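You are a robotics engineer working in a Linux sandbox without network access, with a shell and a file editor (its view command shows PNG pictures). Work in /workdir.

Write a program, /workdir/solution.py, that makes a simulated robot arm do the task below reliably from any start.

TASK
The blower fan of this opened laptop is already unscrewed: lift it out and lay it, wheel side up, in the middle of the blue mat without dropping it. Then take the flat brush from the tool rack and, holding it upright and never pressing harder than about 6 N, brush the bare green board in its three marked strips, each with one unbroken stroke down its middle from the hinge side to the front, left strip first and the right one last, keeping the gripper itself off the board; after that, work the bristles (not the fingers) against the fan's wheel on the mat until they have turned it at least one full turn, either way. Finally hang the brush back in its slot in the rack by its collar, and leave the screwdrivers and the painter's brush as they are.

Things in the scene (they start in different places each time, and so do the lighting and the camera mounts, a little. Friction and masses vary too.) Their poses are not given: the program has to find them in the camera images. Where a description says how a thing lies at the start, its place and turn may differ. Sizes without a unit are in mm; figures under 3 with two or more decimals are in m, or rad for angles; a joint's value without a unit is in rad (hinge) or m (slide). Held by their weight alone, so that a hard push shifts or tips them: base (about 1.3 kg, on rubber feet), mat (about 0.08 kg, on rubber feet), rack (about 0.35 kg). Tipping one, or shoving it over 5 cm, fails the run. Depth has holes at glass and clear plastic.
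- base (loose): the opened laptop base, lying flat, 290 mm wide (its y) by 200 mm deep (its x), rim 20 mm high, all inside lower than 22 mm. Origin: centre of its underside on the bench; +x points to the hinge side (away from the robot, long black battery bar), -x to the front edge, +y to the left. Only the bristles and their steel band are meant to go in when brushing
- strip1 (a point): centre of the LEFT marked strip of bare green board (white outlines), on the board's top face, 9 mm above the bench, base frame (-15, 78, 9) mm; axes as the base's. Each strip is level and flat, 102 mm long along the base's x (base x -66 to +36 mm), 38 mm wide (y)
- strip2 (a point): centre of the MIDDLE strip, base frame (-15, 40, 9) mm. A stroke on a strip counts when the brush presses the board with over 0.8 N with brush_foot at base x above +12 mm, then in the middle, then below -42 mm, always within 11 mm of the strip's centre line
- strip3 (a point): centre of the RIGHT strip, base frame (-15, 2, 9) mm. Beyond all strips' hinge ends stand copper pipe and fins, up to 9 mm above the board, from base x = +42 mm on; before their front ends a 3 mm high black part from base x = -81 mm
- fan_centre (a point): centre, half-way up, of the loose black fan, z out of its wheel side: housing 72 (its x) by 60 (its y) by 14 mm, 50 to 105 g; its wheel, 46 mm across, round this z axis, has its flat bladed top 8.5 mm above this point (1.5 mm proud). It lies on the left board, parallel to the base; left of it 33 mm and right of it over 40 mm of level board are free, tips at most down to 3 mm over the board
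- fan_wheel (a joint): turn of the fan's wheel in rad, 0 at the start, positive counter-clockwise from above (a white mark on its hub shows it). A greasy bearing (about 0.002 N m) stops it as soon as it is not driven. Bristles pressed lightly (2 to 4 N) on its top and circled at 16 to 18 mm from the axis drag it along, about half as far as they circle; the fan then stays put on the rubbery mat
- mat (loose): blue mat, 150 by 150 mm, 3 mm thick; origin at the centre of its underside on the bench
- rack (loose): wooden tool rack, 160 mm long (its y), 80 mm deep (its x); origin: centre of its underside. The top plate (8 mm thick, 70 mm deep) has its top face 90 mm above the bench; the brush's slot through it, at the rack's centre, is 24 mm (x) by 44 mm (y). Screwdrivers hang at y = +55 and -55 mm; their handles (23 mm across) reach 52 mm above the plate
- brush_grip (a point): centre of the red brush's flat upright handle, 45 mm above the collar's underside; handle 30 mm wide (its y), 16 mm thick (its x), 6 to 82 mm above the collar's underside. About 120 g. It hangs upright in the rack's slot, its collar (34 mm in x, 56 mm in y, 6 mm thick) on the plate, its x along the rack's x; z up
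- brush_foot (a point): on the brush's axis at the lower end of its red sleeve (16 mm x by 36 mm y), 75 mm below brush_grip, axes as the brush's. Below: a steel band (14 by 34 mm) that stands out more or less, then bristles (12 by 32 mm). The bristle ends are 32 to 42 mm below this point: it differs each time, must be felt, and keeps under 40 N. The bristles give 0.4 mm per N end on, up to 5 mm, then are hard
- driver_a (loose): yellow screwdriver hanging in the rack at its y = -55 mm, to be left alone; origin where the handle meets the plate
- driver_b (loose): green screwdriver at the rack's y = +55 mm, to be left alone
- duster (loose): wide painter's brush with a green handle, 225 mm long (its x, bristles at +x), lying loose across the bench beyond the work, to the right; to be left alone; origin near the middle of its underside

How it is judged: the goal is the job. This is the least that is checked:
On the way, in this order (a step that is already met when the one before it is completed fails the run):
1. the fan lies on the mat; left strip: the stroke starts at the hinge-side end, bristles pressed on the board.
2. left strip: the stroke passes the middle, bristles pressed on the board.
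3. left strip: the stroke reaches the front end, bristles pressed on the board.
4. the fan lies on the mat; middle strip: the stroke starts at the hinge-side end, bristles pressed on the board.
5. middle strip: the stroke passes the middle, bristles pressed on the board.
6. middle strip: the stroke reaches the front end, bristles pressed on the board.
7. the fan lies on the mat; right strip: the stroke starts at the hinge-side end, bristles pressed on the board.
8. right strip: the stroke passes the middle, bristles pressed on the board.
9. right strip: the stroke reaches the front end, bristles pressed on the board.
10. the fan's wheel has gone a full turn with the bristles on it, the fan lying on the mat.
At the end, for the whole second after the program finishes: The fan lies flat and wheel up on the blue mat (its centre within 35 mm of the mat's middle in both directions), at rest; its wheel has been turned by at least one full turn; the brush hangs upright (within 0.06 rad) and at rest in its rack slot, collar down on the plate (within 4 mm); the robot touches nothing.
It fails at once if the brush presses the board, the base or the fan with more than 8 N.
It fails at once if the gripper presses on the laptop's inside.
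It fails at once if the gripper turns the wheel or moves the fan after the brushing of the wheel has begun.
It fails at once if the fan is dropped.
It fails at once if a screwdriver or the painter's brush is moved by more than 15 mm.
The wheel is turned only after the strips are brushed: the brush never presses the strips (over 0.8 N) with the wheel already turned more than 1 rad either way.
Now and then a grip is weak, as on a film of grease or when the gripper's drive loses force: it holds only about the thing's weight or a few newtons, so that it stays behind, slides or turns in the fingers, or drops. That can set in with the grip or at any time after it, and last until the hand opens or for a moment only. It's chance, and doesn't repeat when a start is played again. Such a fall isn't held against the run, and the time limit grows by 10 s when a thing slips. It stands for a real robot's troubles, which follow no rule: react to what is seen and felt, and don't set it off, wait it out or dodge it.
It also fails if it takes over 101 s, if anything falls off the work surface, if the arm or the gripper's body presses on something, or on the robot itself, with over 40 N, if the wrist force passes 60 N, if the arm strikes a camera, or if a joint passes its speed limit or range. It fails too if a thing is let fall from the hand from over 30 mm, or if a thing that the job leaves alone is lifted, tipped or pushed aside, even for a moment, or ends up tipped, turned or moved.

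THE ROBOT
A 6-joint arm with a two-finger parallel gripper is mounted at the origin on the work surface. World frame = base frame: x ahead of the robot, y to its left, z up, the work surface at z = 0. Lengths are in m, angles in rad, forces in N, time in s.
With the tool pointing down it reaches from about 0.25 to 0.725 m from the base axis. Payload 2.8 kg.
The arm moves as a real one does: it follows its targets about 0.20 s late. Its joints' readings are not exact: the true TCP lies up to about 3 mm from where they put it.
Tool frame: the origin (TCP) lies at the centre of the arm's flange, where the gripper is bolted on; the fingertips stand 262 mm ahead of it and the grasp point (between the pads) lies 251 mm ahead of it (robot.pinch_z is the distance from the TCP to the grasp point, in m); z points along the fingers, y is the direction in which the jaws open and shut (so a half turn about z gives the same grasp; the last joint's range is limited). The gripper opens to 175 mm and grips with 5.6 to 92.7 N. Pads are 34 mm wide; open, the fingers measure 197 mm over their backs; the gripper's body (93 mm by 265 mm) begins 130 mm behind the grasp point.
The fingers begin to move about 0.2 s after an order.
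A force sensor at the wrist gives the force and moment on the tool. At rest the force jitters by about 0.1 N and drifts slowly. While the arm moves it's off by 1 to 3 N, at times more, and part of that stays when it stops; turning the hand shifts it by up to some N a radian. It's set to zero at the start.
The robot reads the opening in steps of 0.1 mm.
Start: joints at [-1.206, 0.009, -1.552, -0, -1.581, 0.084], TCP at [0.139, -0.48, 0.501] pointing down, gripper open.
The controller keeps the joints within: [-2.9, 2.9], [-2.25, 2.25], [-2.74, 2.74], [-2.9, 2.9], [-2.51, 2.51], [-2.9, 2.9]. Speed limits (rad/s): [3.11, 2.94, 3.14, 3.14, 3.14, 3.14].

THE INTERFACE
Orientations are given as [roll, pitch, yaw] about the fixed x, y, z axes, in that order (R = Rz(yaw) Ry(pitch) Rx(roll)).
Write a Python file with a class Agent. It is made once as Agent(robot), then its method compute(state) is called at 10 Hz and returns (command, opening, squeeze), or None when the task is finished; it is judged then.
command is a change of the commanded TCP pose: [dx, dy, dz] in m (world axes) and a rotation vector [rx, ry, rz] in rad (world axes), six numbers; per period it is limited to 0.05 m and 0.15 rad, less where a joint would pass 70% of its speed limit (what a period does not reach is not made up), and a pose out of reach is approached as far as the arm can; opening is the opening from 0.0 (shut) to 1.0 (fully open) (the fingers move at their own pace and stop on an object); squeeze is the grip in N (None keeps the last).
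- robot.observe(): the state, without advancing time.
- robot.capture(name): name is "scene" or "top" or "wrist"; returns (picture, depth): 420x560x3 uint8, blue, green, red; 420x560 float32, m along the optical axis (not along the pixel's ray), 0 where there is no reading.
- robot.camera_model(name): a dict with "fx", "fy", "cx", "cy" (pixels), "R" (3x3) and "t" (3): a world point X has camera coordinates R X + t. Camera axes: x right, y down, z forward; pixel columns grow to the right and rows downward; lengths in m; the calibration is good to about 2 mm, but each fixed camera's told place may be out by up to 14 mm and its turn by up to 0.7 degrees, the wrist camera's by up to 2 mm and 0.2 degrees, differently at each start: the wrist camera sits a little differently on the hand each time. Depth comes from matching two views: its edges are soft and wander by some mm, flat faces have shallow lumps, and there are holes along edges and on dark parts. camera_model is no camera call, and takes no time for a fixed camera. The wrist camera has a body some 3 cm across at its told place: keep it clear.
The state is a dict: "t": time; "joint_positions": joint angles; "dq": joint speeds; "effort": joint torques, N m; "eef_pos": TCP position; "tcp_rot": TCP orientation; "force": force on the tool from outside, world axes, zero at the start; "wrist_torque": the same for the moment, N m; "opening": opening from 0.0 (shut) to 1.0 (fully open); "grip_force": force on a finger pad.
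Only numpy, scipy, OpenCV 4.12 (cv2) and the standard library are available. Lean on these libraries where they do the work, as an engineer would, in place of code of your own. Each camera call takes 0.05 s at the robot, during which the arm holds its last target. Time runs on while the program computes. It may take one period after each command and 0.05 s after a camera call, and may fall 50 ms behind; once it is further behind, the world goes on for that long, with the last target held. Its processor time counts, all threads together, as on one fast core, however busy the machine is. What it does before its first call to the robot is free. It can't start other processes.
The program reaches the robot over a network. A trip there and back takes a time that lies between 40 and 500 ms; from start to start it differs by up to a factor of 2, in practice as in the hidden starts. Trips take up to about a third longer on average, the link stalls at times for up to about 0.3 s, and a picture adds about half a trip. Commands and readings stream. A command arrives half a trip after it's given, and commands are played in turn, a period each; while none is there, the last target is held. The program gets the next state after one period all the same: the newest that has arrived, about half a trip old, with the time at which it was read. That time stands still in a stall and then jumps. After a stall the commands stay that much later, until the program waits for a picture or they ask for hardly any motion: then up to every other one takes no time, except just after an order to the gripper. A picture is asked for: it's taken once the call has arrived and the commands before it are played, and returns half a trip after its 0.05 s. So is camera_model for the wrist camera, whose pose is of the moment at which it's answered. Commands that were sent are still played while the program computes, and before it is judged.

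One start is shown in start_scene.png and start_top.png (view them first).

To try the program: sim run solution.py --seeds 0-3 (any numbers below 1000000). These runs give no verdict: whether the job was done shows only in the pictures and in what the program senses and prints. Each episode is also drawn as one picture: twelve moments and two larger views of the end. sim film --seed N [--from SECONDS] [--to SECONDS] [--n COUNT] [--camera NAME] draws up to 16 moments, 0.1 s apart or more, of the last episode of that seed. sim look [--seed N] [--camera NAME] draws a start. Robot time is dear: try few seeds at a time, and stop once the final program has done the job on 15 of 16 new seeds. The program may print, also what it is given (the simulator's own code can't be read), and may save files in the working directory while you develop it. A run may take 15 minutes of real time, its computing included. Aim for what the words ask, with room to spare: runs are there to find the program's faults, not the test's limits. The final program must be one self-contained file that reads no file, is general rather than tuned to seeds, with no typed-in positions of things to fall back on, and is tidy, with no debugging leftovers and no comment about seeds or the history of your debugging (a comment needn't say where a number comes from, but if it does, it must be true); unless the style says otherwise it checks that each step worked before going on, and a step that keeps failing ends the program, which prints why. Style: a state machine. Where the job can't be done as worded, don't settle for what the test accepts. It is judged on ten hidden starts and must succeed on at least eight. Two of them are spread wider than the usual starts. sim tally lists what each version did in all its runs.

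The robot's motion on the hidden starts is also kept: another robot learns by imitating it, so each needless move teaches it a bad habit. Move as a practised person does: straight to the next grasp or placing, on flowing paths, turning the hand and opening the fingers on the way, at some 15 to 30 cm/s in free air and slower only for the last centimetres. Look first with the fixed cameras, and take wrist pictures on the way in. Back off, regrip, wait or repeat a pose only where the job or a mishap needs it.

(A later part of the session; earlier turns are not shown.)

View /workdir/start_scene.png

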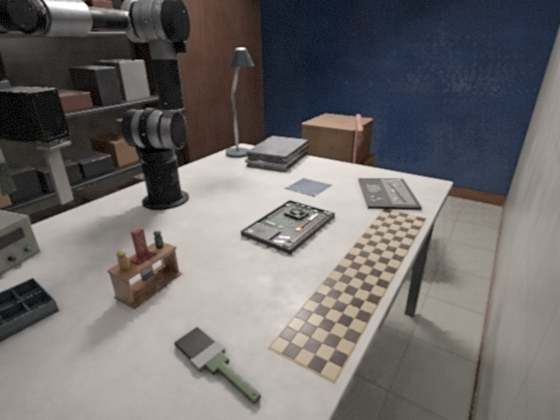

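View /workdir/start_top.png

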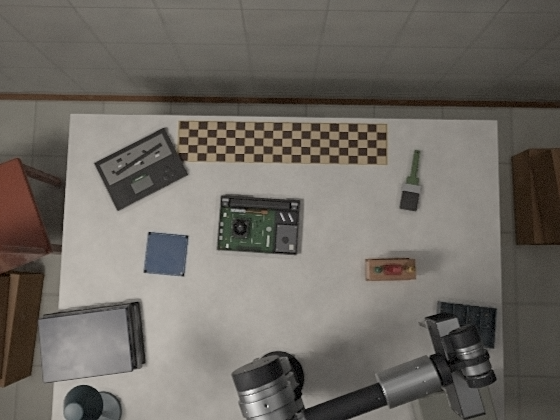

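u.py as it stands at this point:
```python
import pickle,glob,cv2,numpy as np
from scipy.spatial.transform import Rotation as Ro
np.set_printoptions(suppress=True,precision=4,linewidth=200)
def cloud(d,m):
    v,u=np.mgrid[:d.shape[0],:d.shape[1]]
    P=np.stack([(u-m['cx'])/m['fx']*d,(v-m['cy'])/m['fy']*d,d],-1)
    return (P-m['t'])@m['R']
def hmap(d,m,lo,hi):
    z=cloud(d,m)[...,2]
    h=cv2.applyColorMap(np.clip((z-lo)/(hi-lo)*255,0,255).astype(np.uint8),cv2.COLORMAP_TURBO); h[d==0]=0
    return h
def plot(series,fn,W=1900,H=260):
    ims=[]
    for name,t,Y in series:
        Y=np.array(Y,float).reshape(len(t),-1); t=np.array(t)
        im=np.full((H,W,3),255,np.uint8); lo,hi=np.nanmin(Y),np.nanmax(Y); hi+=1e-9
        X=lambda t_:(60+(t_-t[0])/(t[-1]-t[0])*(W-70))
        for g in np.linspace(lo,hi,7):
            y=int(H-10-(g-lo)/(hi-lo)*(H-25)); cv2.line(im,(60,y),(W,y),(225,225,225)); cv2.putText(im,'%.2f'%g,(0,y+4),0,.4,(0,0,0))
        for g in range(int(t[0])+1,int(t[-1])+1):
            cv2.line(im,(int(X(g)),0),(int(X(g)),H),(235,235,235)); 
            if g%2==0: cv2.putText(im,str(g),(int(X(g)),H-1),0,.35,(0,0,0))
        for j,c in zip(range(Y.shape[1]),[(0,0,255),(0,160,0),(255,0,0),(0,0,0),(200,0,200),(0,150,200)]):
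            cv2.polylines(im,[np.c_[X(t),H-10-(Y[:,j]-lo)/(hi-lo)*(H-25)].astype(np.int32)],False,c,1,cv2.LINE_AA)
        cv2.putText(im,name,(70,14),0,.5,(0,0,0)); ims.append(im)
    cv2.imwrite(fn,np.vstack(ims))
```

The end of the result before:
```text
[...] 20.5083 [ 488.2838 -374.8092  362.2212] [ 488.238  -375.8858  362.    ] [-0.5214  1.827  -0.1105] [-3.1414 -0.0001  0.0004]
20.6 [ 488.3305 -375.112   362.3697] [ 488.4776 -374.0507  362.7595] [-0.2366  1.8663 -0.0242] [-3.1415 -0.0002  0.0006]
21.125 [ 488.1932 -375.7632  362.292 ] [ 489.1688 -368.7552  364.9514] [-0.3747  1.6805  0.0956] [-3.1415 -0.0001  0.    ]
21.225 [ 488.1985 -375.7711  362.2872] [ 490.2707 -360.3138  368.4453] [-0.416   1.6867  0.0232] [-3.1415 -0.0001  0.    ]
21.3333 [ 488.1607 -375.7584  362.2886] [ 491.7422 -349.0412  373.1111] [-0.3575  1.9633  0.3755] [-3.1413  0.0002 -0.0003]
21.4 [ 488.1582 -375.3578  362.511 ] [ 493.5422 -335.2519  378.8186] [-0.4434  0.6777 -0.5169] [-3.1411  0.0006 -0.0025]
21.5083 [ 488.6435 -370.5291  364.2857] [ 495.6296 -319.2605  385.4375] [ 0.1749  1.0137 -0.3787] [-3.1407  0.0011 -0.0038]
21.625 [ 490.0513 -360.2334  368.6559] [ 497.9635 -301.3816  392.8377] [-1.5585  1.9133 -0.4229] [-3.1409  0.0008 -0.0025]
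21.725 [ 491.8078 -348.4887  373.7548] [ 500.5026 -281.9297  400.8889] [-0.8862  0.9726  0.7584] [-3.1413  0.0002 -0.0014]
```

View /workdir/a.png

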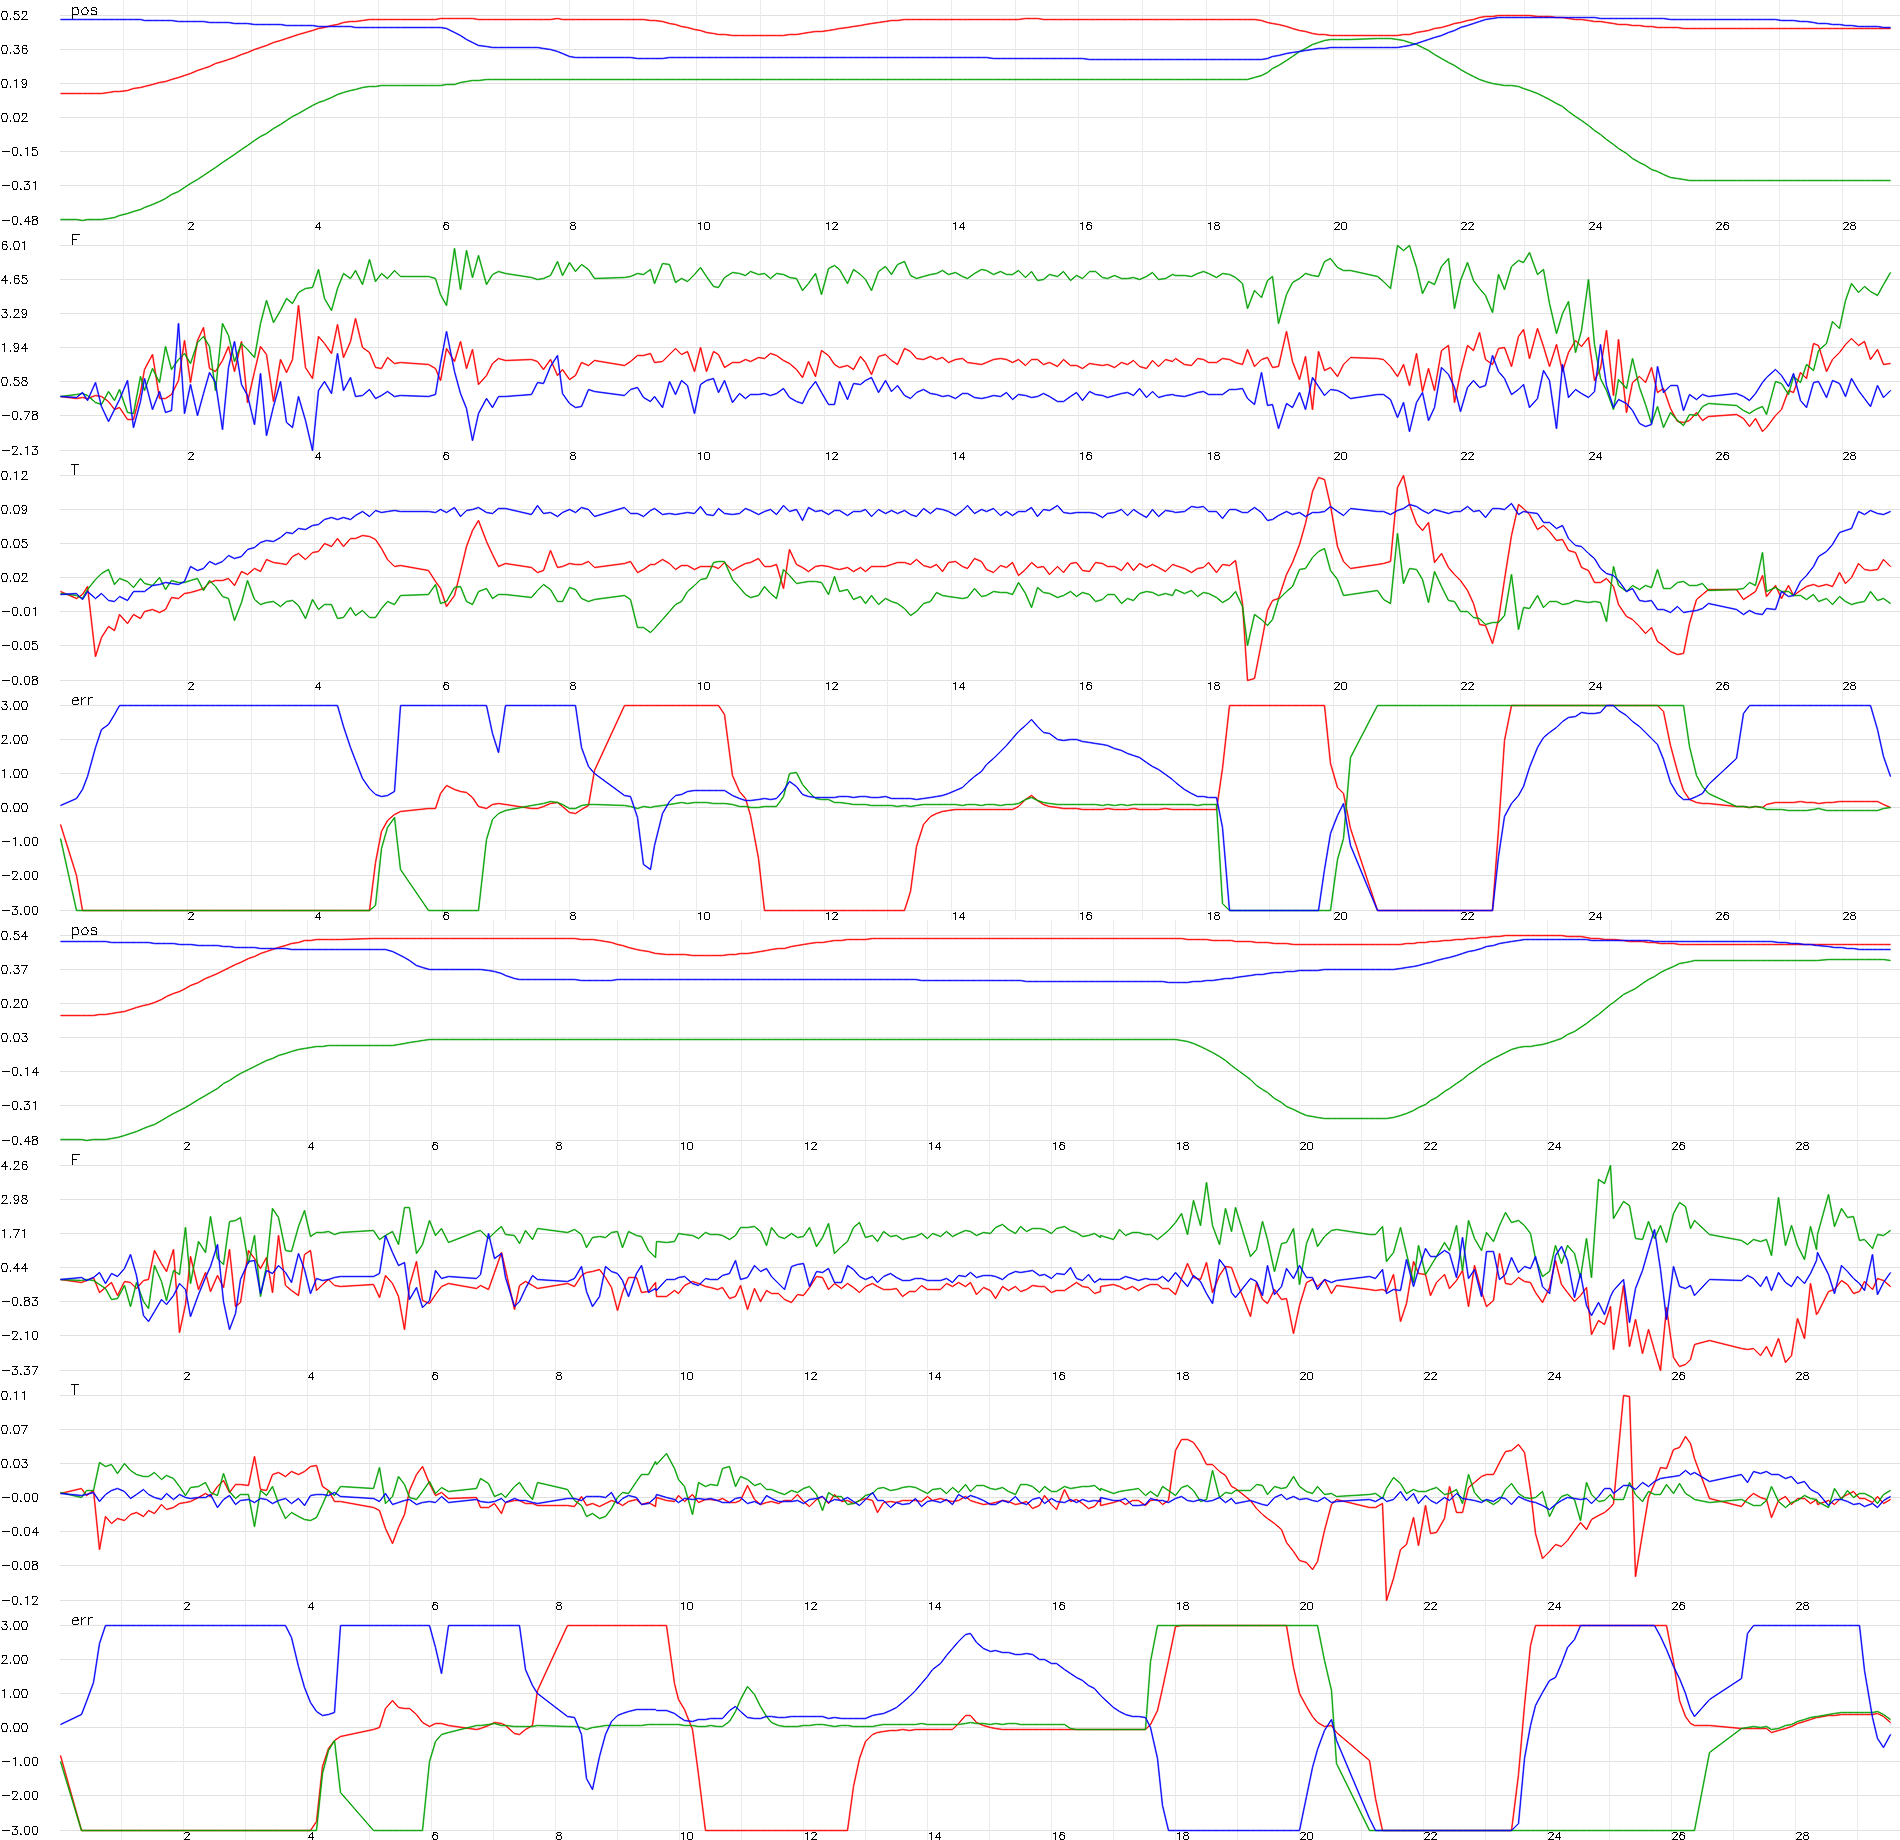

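```bash
cd /workdir; cat > v5.py <<'E'
from u import *
from scipy.optimize import least_squares
L=[]
for f in sorted(glob.glob('d/q*.pkl')):
    pics,log=pickle.load(open(f,'rb')); L+=log
Q=np.array([l[0]['joint_positions'] for l in L]);P=np.array([l[0]['eef_pos'] for l in L]);RR=Ro.from_euler('xyz',[l[0]['tcp_rot'] for l in L])
def fk(q,a):
    r=-a[1]*np.sin(q[:,1])-a[2]*np.sin(q[:,1]-q[:,2]*a[5]); z=a[0]+a[1]*np.cos(q[:,1])+a[2]*np.cos(q[:,1]-q[:,2]*a[5])
    return np.c_[r*np.cos(q[:,0])-a[3]*np.sin(q[:,0]),r*np.sin(q[:,0])+a[3]*np.cos(q[:,0]),z]
for s in (1,-1):
    r=least_squares(lambda a:(fk(Q,np.r_[a,0,s])-P).ravel(),[.1,.4,.5,0]); print(r.x,r.fun.std())
pics,log=pickle.load(open(sorted(glob.glob('d/q*.pkl'))[0],'rb'))
for l in log[66:152]: print('%.2f'%l[0]['t'],(l[0]['eef_pos']*1e3).round(2),(l[1]*1e3).round(2),(l[0]['joint_positions']*1e3).round(1),l[0]['effort'].round(1)[:3],l[0]['force'][2].round(2))
E
python3 v5.py
```

```text
[ 0.7962 -0.4922 -0.449  -0.0418] 0.09454567755770697
[ 0.8672 -0.4995  0.4418 -0.0418] 0.09251636664522246
7.40 [502.68 207.11 362.35] [502.71 207.06 344.4 ] [  467.7   181.8 -1649.9     0.1 -1309.7   467.7] [  7.3 -21.7  18.8] 0.07
7.49 [502.69 207.14 362.25] [502.71 207.06 329.6 ] [  467.7   181.9 -1650.1     0.1 -1309.4   467.7] [  7.3 -19.8  17.6] 0.54
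7.59 [502.75 207.18 360.63] [502.71 207.06 317.2 ] [  467.7   183.  -1652.2     0.1 -1305.6   467.7] [  7.2 -18.2  16.9] 0.49
7.71 [502.83 207.23 354.5 ] [502.71 207.06 312.  ] [  467.8   187.7 -1659.7     0.1 -1292.6   467.7] [  7.2 -14.5  15.2] 1.17
7.81 [502.85 207.21 344.08] [502.71 207.06 312.  ] [  467.8   196.3 -1671.8    -0.2 -1272.4   467.8] [  7.2 -17.2  17. ] 1.63
7.90 [502.73 207.14 332.42] [502.71 207.06 312.  ] [  467.8   206.8 -1684.5    -0.2 -1250.9   467.8] [  7.2 -23.   19.4] 0.1
8.01 [502.55 207.04 320.85] [502.71 207.06 312.  ] [  467.7   217.7 -1696.5    -0.2 -1229.8   467.7] [  7.1 -29.   21.2] -0.29
8.10 [502.53 207.04 315.58] [502.71 207.06 312.  ] [  467.8   222.9 -1701.9    -0.2 -1219.4   467.7] [  7.1 -28.5  20.4] -0.43
8.19 [502.66 207.11 313.77] [502.71 207.06 312.  ] [  467.8   224.5 -1703.8    -0.2 -1214.3   467.7] [  7.1 -24.9  18.8] -0.42
8.31 [502.77 207.16 313.21] [502.71 207.06 312.  ] [  467.8   224.8 -1704.7    -0.2 -1211.6   467.7] [  7.1 -22.6  18.1] 0.26
8.39 [502.76 207.16 313.  ] [501.69 207.06 312.  ] [  467.8   224.9 -1705.1    -0.2 -1210.9   467.7] [  7.  -22.5  18.1] 0.2
8.86 [502.69 207.11 312.36] [498.82 207.06 312.  ] [  467.7   225.6 -1705.7    -0.2 -1210.3   467.7] [  6.9 -22.7  18. ] 0.05
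8.97 [502.67 207.11 312.31] [494.39 207.06 312.  ] [  467.8   225.6 -1705.7    -0.2 -1210.2   467.7] [  7.6 -25.1  17.4] 0.28
9.07 [502.29 207.04 311.7 ] [488.67 207.06 312.  ] [  468.    225.6 -1707.1    -0.2 -1209.9   468.3] [  8.2 -39.   16.2] 0.34
9.16 [500.94 207.08 310.32] [481.97 207.06 312.  ] [  469.2   224.7 -1711.1    -0.2 -1209.3   469.4] [  8.5 -53.9  16.3] -0.03
9.27 [497.7  207.05 310.2 ] [474.55 207.06 312.  ] [  471.8   216.8 -1720.5    -0.2 -1208.1   472.1] [  8.5 -51.2  16.3] -0.2
9.34 [494.52 207.08 310.9 ] [466.7  207.06 312.  ] [  474.6   207.8 -1729.5    -0.2 -1206.9   474.8] [  8.4 -48.3  16.1] 0.01
9.46 [488.2  207.13 311.82] [458.71 207.06 312.  ] [  480.1   190.5 -1747.4    -0.2 -1204.7   480.2] [  8.3 -46.2  16.3] -0.46
9.57 [481.1  207.15 312.19] [450.87 207.06 312.  ] [  486.4   172.2 -1767.4    -0.2 -1202.4   486.5] [  8.2 -45.1  16.7] 0.59
9.67 [473.85 207.17 312.35] [443.45 207.06 312.  ] [  493.1   153.8 -1787.7    -0.2 -1200.2   493. ] [  8.  -43.8  17. ] 0.07
9.76 [466.84 207.19 312.4 ] [436.74 207.06 312.  ] [  499.6   136.3 -1807.1    -0.2 -1198.3   499.5] [  7.9 -42.4  17.3] 0.64
9.86 [459.08 207.19 312.47] [431.03 207.06 312.  ] [  507.    116.7 -1828.4    -0.2 -1196.5   506.9] [  7.7 -40.7  17.6] 0.41
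9.97 [450.8  207.21 312.49] [426.59 207.06 312.  ] [  515.2    95.9 -1850.8    -0.2 -1194.8   515. ] [  7.4 -38.7  17.9] -0.68
10.06 [444.2 207.2 312.5] [423.73 207.06 312.  ] [  521.8    79.3 -1868.5    -0.2 -1193.6   521.7] [  7.1 -37.1  18.2] 0.46
10.16 [437.67 207.2  312.5 ] [422.71 207.06 312.  ] [  528.6    62.8 -1885.9    -0.2 -1192.7   528.4] [  6.8 -35.3  18.6] 0.63
10.27 [431.7  207.19 312.51] [422.71 207.06 312.  ] [  534.9    47.7 -1901.6    -0.2 -1192.    534.6] [  6.5 -33.4  19. ] 0.69
10.34 [428.43 207.19 312.5 ] [422.71 207.06 312.  ] [  538.4    39.4 -1910.2    -0.2 -1191.8   538.1] [  6.2 -32.1  19.3] 0.17
10.44 [425.44 207.17 312.48] [422.71 207.06 312.  ] [  541.6    31.8 -1918.1    -0.2 -1191.5   541.3] [  6.2 -31.7  19.2] 0.63
10.57 [423.65 207.15 312.36] [422.71 207.06 312.  ] [  543.5    27.4 -1922.8    -0.2 -1191.2   543.4] [  6.6 -33.3  18.6] -0.25
10.67 [423.17 207.1  312.26] [422.71 207.06 312.  ] [  544.     26.3 -1924.1    -0.2 -1191.2   544. ] [  7.1 -34.8  18.1] 0.1
10.77 [422.96 207.08 312.21] [422.71 207.06 312.  ] [  544.2    25.9 -1924.7    -0.2 -1191.1   544.3] [  7.2 -35.4  18. ] -0.07
10.85 [422.86 207.07 312.2 ] [423.11 207.06 312.  ] [  544.2    25.6 -1925.     -0.2 -1191.2   544.4] [  7.3 -35.5  17.9] 0.06
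10.97 [422.78 207.08 312.22] [424.28 207.06 312.  ] [  544.3    25.4 -1925.2    -0.2 -1191.1   544.4] [  7.3 -35.4  17.9] 0.08
11.07 [422.75 207.09 312.26] [426.14 207.06 312.  ] [  544.4    25.3 -1925.2    -0.2 -1191.2   544.5] [  7.1 -35.   18.1] 0.13
11.17 [422.74 207.09 312.24] [428.63 207.06 312.  ] [  544.4    25.3 -1925.2    -0.2 -1191.1   544.5] [  5.6 -30.3  20.7] 0.02
11.26 [422.74 207.09 312.25] [431.68 207.06 312.  ] [  544.4    25.3 -1925.2    -0.2 -1191.2   544.5] [  2.  -18.3  27.6] 0.09
11.37 [423.25 207.39 312.51] [435.21 207.06 312.  ] [  544.4    26.4 -1923.5    -0.2 -1191.2   543.2] [-6.1 -8.4 31.7] 0.32
11.45 [424.76 208.05 312.77] [439.15 207.06 312.  ] [  543.9    30.5 -1918.8    -0.2 -1191.2   541.3] [ -9.6 -10.6  30.2] -0.06
11.57 [428.03 208.08 312.61] [443.45 207.06 312.  ] [  540.4    39.  -1910.3    -0.2 -1191.2   538.1] [ -8.2 -12.9  30.2] -0.2
11.67 [431.4  207.74 312.38] [448.02 207.06 312.  ] [  536.2    47.5 -1902.1    -0.2 -1191.2   534.8] [ -7.7 -13.5  30.3] -0.27
11.75 [434.51 207.53 312.31] [452.8  207.06 312.  ] [  532.5    55.1 -1894.3    -0.2 -1191.2   531.7] [ -7.5 -13.8  30.3] 0.22
11.87 [439.26 207.33 312.28] [457.72 207.06 312.  ] [  527.2    66.7 -1882.3    -0.2 -1191.2   527. ] [ -7.6 -14.2  30.3] 0.58
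11.97 [443.62 207.31 312.29] [462.71 207.06 312.  ] [  522.6    77.4 -1870.9    -0.2 -1191.2   522.6] [ -7.6 -14.7  30.2] 0.14
12.07 [448.21 207.29 312.3 ] [467.7  207.06 312.  ] [  517.9    88.8 -1858.8    -0.2 -1191.5   518. ] [ -7.6 -15.3  30.1] -0.33
12.17 [452.8  207.22 312.29] [472.61 207.06 312.  ] [  513.2   100.6 -1846.2    -0.2 -1193.4   513.3] [ -7.5 -16.   30.2] -0.32
12.24 [456.39 207.2  312.31] [477.39 207.06 312.  ] [  509.6   109.8 -1836.2    -0.2 -1194.6   509.7] [ -7.5 -16.6  30.1] 0.58
12.37 [462.49 207.17 312.31] [481.97 207.06 312.  ] [  503.7   125.2 -1819.4    -0.2 -1196.4   503.7] [ -7.5 -17.5  30. ] -0.14
12.47 [467.4  207.15 312.3 ] [486.26 207.06 312.  ] [  499.    137.6 -1805.9    -0.2 -1197.9   499.1] [ -7.4 -18.2  29.9] 0.5
12.57 [472.24 207.14 312.31] [490.21 207.06 312.  ] [  494.5   149.7 -1792.4    -0.2 -1199.3   494.6] [ -7.3 -18.9  29.9] 0.47
12.66 [476.58 207.15 312.31] [493.74 207.06 312.  ] [  490.5   160.6 -1780.2    -0.2 -1200.7   490.5] [ -7.3 -19.6  29.8] 0.61
12.74 [480.39 207.12 312.3 ] [496.78 207.06 312.  ] [  487.    170.1 -1769.5    -0.2 -1201.9   487.1] [ -7.3 -20.2  29.7] 0.73
12.85 [485.07 207.12 312.29] [499.27 207.06 312.  ] [  482.9   181.8 -1756.3    -0.2 -1203.5   482.9] [ -7.2 -21.   29.6] 0.14
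12.96 [489.36 207.12 312.31] [501.13 207.06 312.  ] [  479.1   192.4 -1744.1    -0.2 -1205.    479.1] [ -7.1 -21.8  29.5] 0.63
13.07 [493.16 207.12 312.27] [502.3  207.06 312.  ] [  475.8   202.  -1733.2    -0.2 -1206.4   475.8] [ -7.1 -22.5  29.4] 0.2
13.15 [495.72 207.1  312.26] [502.71 207.06 312.  ] [  473.6   208.4 -1725.9    -0.2 -1207.4   473.7] [ -7.  -23.   29.3] 0.43
13.27 [498.66 207.12 312.28] [502.71 207.06 312.  ] [  471.1   215.7 -1717.4    -0.2 -1208.6   471.2] [ -6.9 -23.7  29.1] 0.03
13.35 [500.24 207.1  312.27] [502.71 207.06 312.  ] [  469.8   219.6 -1712.8    -0.2 -1209.2   469.8] [ -6.8 -24.2  29. ] -0.08
13.46 [501.56 207.13 312.25] [502.71 207.06 312.  ] [  468.6   223.  -1708.9     0.1 -1209.8   468.7] [ -6.9 -24.2  29.1] 0.14
13.57 [502.2  207.14 312.26] [502.71 207.06 312.  ] [  468.1   224.6 -1707.      0.1 -1210.1   468.1] [ -7.  -23.6  29.4] 0.25
13.67 [502.43 207.15 312.3 ] [502.71 207.06 312.  ] [  467.9   225.1 -1706.3     0.2 -1210.2   467.9] [ -7.2 -22.9  29.6] 0.09
13.77 [502.52 207.16 312.33] [502.71 207.06 312.  ] [  467.9   225.3 -1706.      0.1 -1210.3   467.8] [ -7.3 -22.7  29.7] 0.05
13.87 [502.58 207.16 312.33] [502.71 207.06 311.98] [  467.8   225.4 -1705.9     0.1 -1210.3   467.7] [ -7.3 -22.7  29.7] -0.0
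13.95 [502.61 207.15 312.32] [502.71 207.06 311.92] [  467.8   225.5 -1705.8     0.1 -1210.2   467.8] [ -7.3 -22.7  29.7] 0.04
14.06 [502.63 207.15 312.31] [502.71 207.06 311.82] [  467.8   225.6 -1705.7     0.1 -1210.3   467.8] [ -7.3 -22.7  29.7] -0.11
14.17 [502.64 207.13 312.27] [502.71 207.06 311.69] [  467.7   225.6 -1705.7     0.1 -1210.3   467.7] [ -7.3 -22.7  29.7] 0.1
14.26 [502.64 207.14 312.25] [502.71 207.06 311.53] [  467.8   225.7 -1705.7     0.1 -1210.3   467.7] [ -7.3 -22.6  29.7] 0.11
14.37 [502.65 207.15 312.24] [502.71 207.06 311.33] [  467.8   225.7 -1705.7     0.1 -1210.2   467.7] [ -7.3 -22.6  29.4] -0.03
14.47 [502.65 207.13 312.15] [502.71 207.06 311.11] [  467.7   225.8 -1705.7     0.1 -1210.3   467.7] [ -7.3 -22.6  29. ] -0.09
14.56 [502.64 207.14 312.1 ] [502.71 207.06 310.86] [  467.7   225.9 -1705.8     0.2 -1210.3   467.8] [ -7.3 -22.6  28.5] -0.05
14.67 [502.65 207.15 312.02] [502.71 207.06 310.58] [  467.8   226.1 -1705.7     0.1 -1210.3   467.7] [ -7.3 -22.6  27.5] 0.03
14.77 [502.66 207.13 311.92] [502.71 207.06 310.29] [  467.7   226.3 -1705.7     0.1 -1210.3   467.7] [ -7.3 -22.6  26.4] 0.01
14.86 [502.66 207.15 311.8 ] [502.71 207.06 309.97] [  467.7   226.5 -1705.7     0.1 -1210.3   467.7] [ -7.3 -22.6  25.1] 0.14
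14.96 [502.66 207.16 311.65] [502.71 207.06 309.64] [  467.8   226.8 -1705.7     0.1 -1210.3   467.7] [ -7.3 -22.6  23.4] -0.11
15.06 [502.73 207.19 311.52] [502.71 207.06 309.29] [  467.8   227.  -1705.7     0.1 -1209.8   467.7] [ -7.3 -22.7  21.3] 0.06
15.17 [502.94 207.29 311.32] [502.71 207.06 308.93] [  467.7   227.4 -1705.8     0.1 -1208.2   467.7] [ -7.3 -22.7  18.7] 0.05
15.26 [503.05 207.34 311.12] [502.71 207.06 308.56] [  467.7   227.6 -1705.9     0.1 -1207.1   467.7] [ -7.3 -22.6  17.4] -0.05
15.36 [502.91 207.28 310.54] [502.71 207.06 308.17] [  467.7   228.  -1706.8     0.1 -1206.3   467.7] [ -7.3 -22.7  18. ] -0.01
15.45 [502.78 207.2  309.98] [502.71 207.06 307.79] [  467.7   228.3 -1707.6     0.1 -1205.5   467.7] [ -7.3 -22.7  18.1] 0.1
15.53 [502.74 207.18 309.57] [502.71 207.06 307.39] [  467.7   228.6 -1708.1     0.1 -1204.7   467.7] [ -7.3 -22.7  18. ] -0.02
15.67 [502.7  207.15 309.  ] [502.71 207.06 307.  ] [  467.7   229.1 -1708.8     0.2 -1203.7   467.8] [ -7.3 -22.7  18. ] -0.19
15.77 [502.67 207.15 308.58] [502.71 207.06 306.61] [  467.7   229.5 -1709.2     0.1 -1202.9   467.7] [ -7.3 -22.7  18. ] -0.21
15.87 [502.67 207.15 308.19] [502.71 207.06 306.21] [  467.7   229.9 -1709.6     0.1 -1202.1   467.7] [ -7.3 -22.7  17.9] -0.03
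15.97 [502.67 207.14 307.81] [502.71 207.06 305.83] [  467.7   230.3 -1710.      0.1 -1201.3   467.7] [ -7.3 -22.7  17.9] 0.16
16.07 [502.65 207.15 307.38] [502.71 207.06 305.44] [  467.8   230.7 -1710.4     0.1 -1200.6   467.8] [ -7.3 -22.8  17.9] -0.16
16.17 [502.65 207.14 306.99] [502.71 207.06 305.07] [  467.7   231.1 -1710.8     0.1 -1199.8   467.7] [ -7.3 -22.8  17.9] 0.18
16.27 [502.65 207.14 306.59] [502.71 207.06 304.71] [  467.7   231.5 -1711.2     0.1 -1199.    467.7] [ -7.3 -22.8  17.9] 0.08
```

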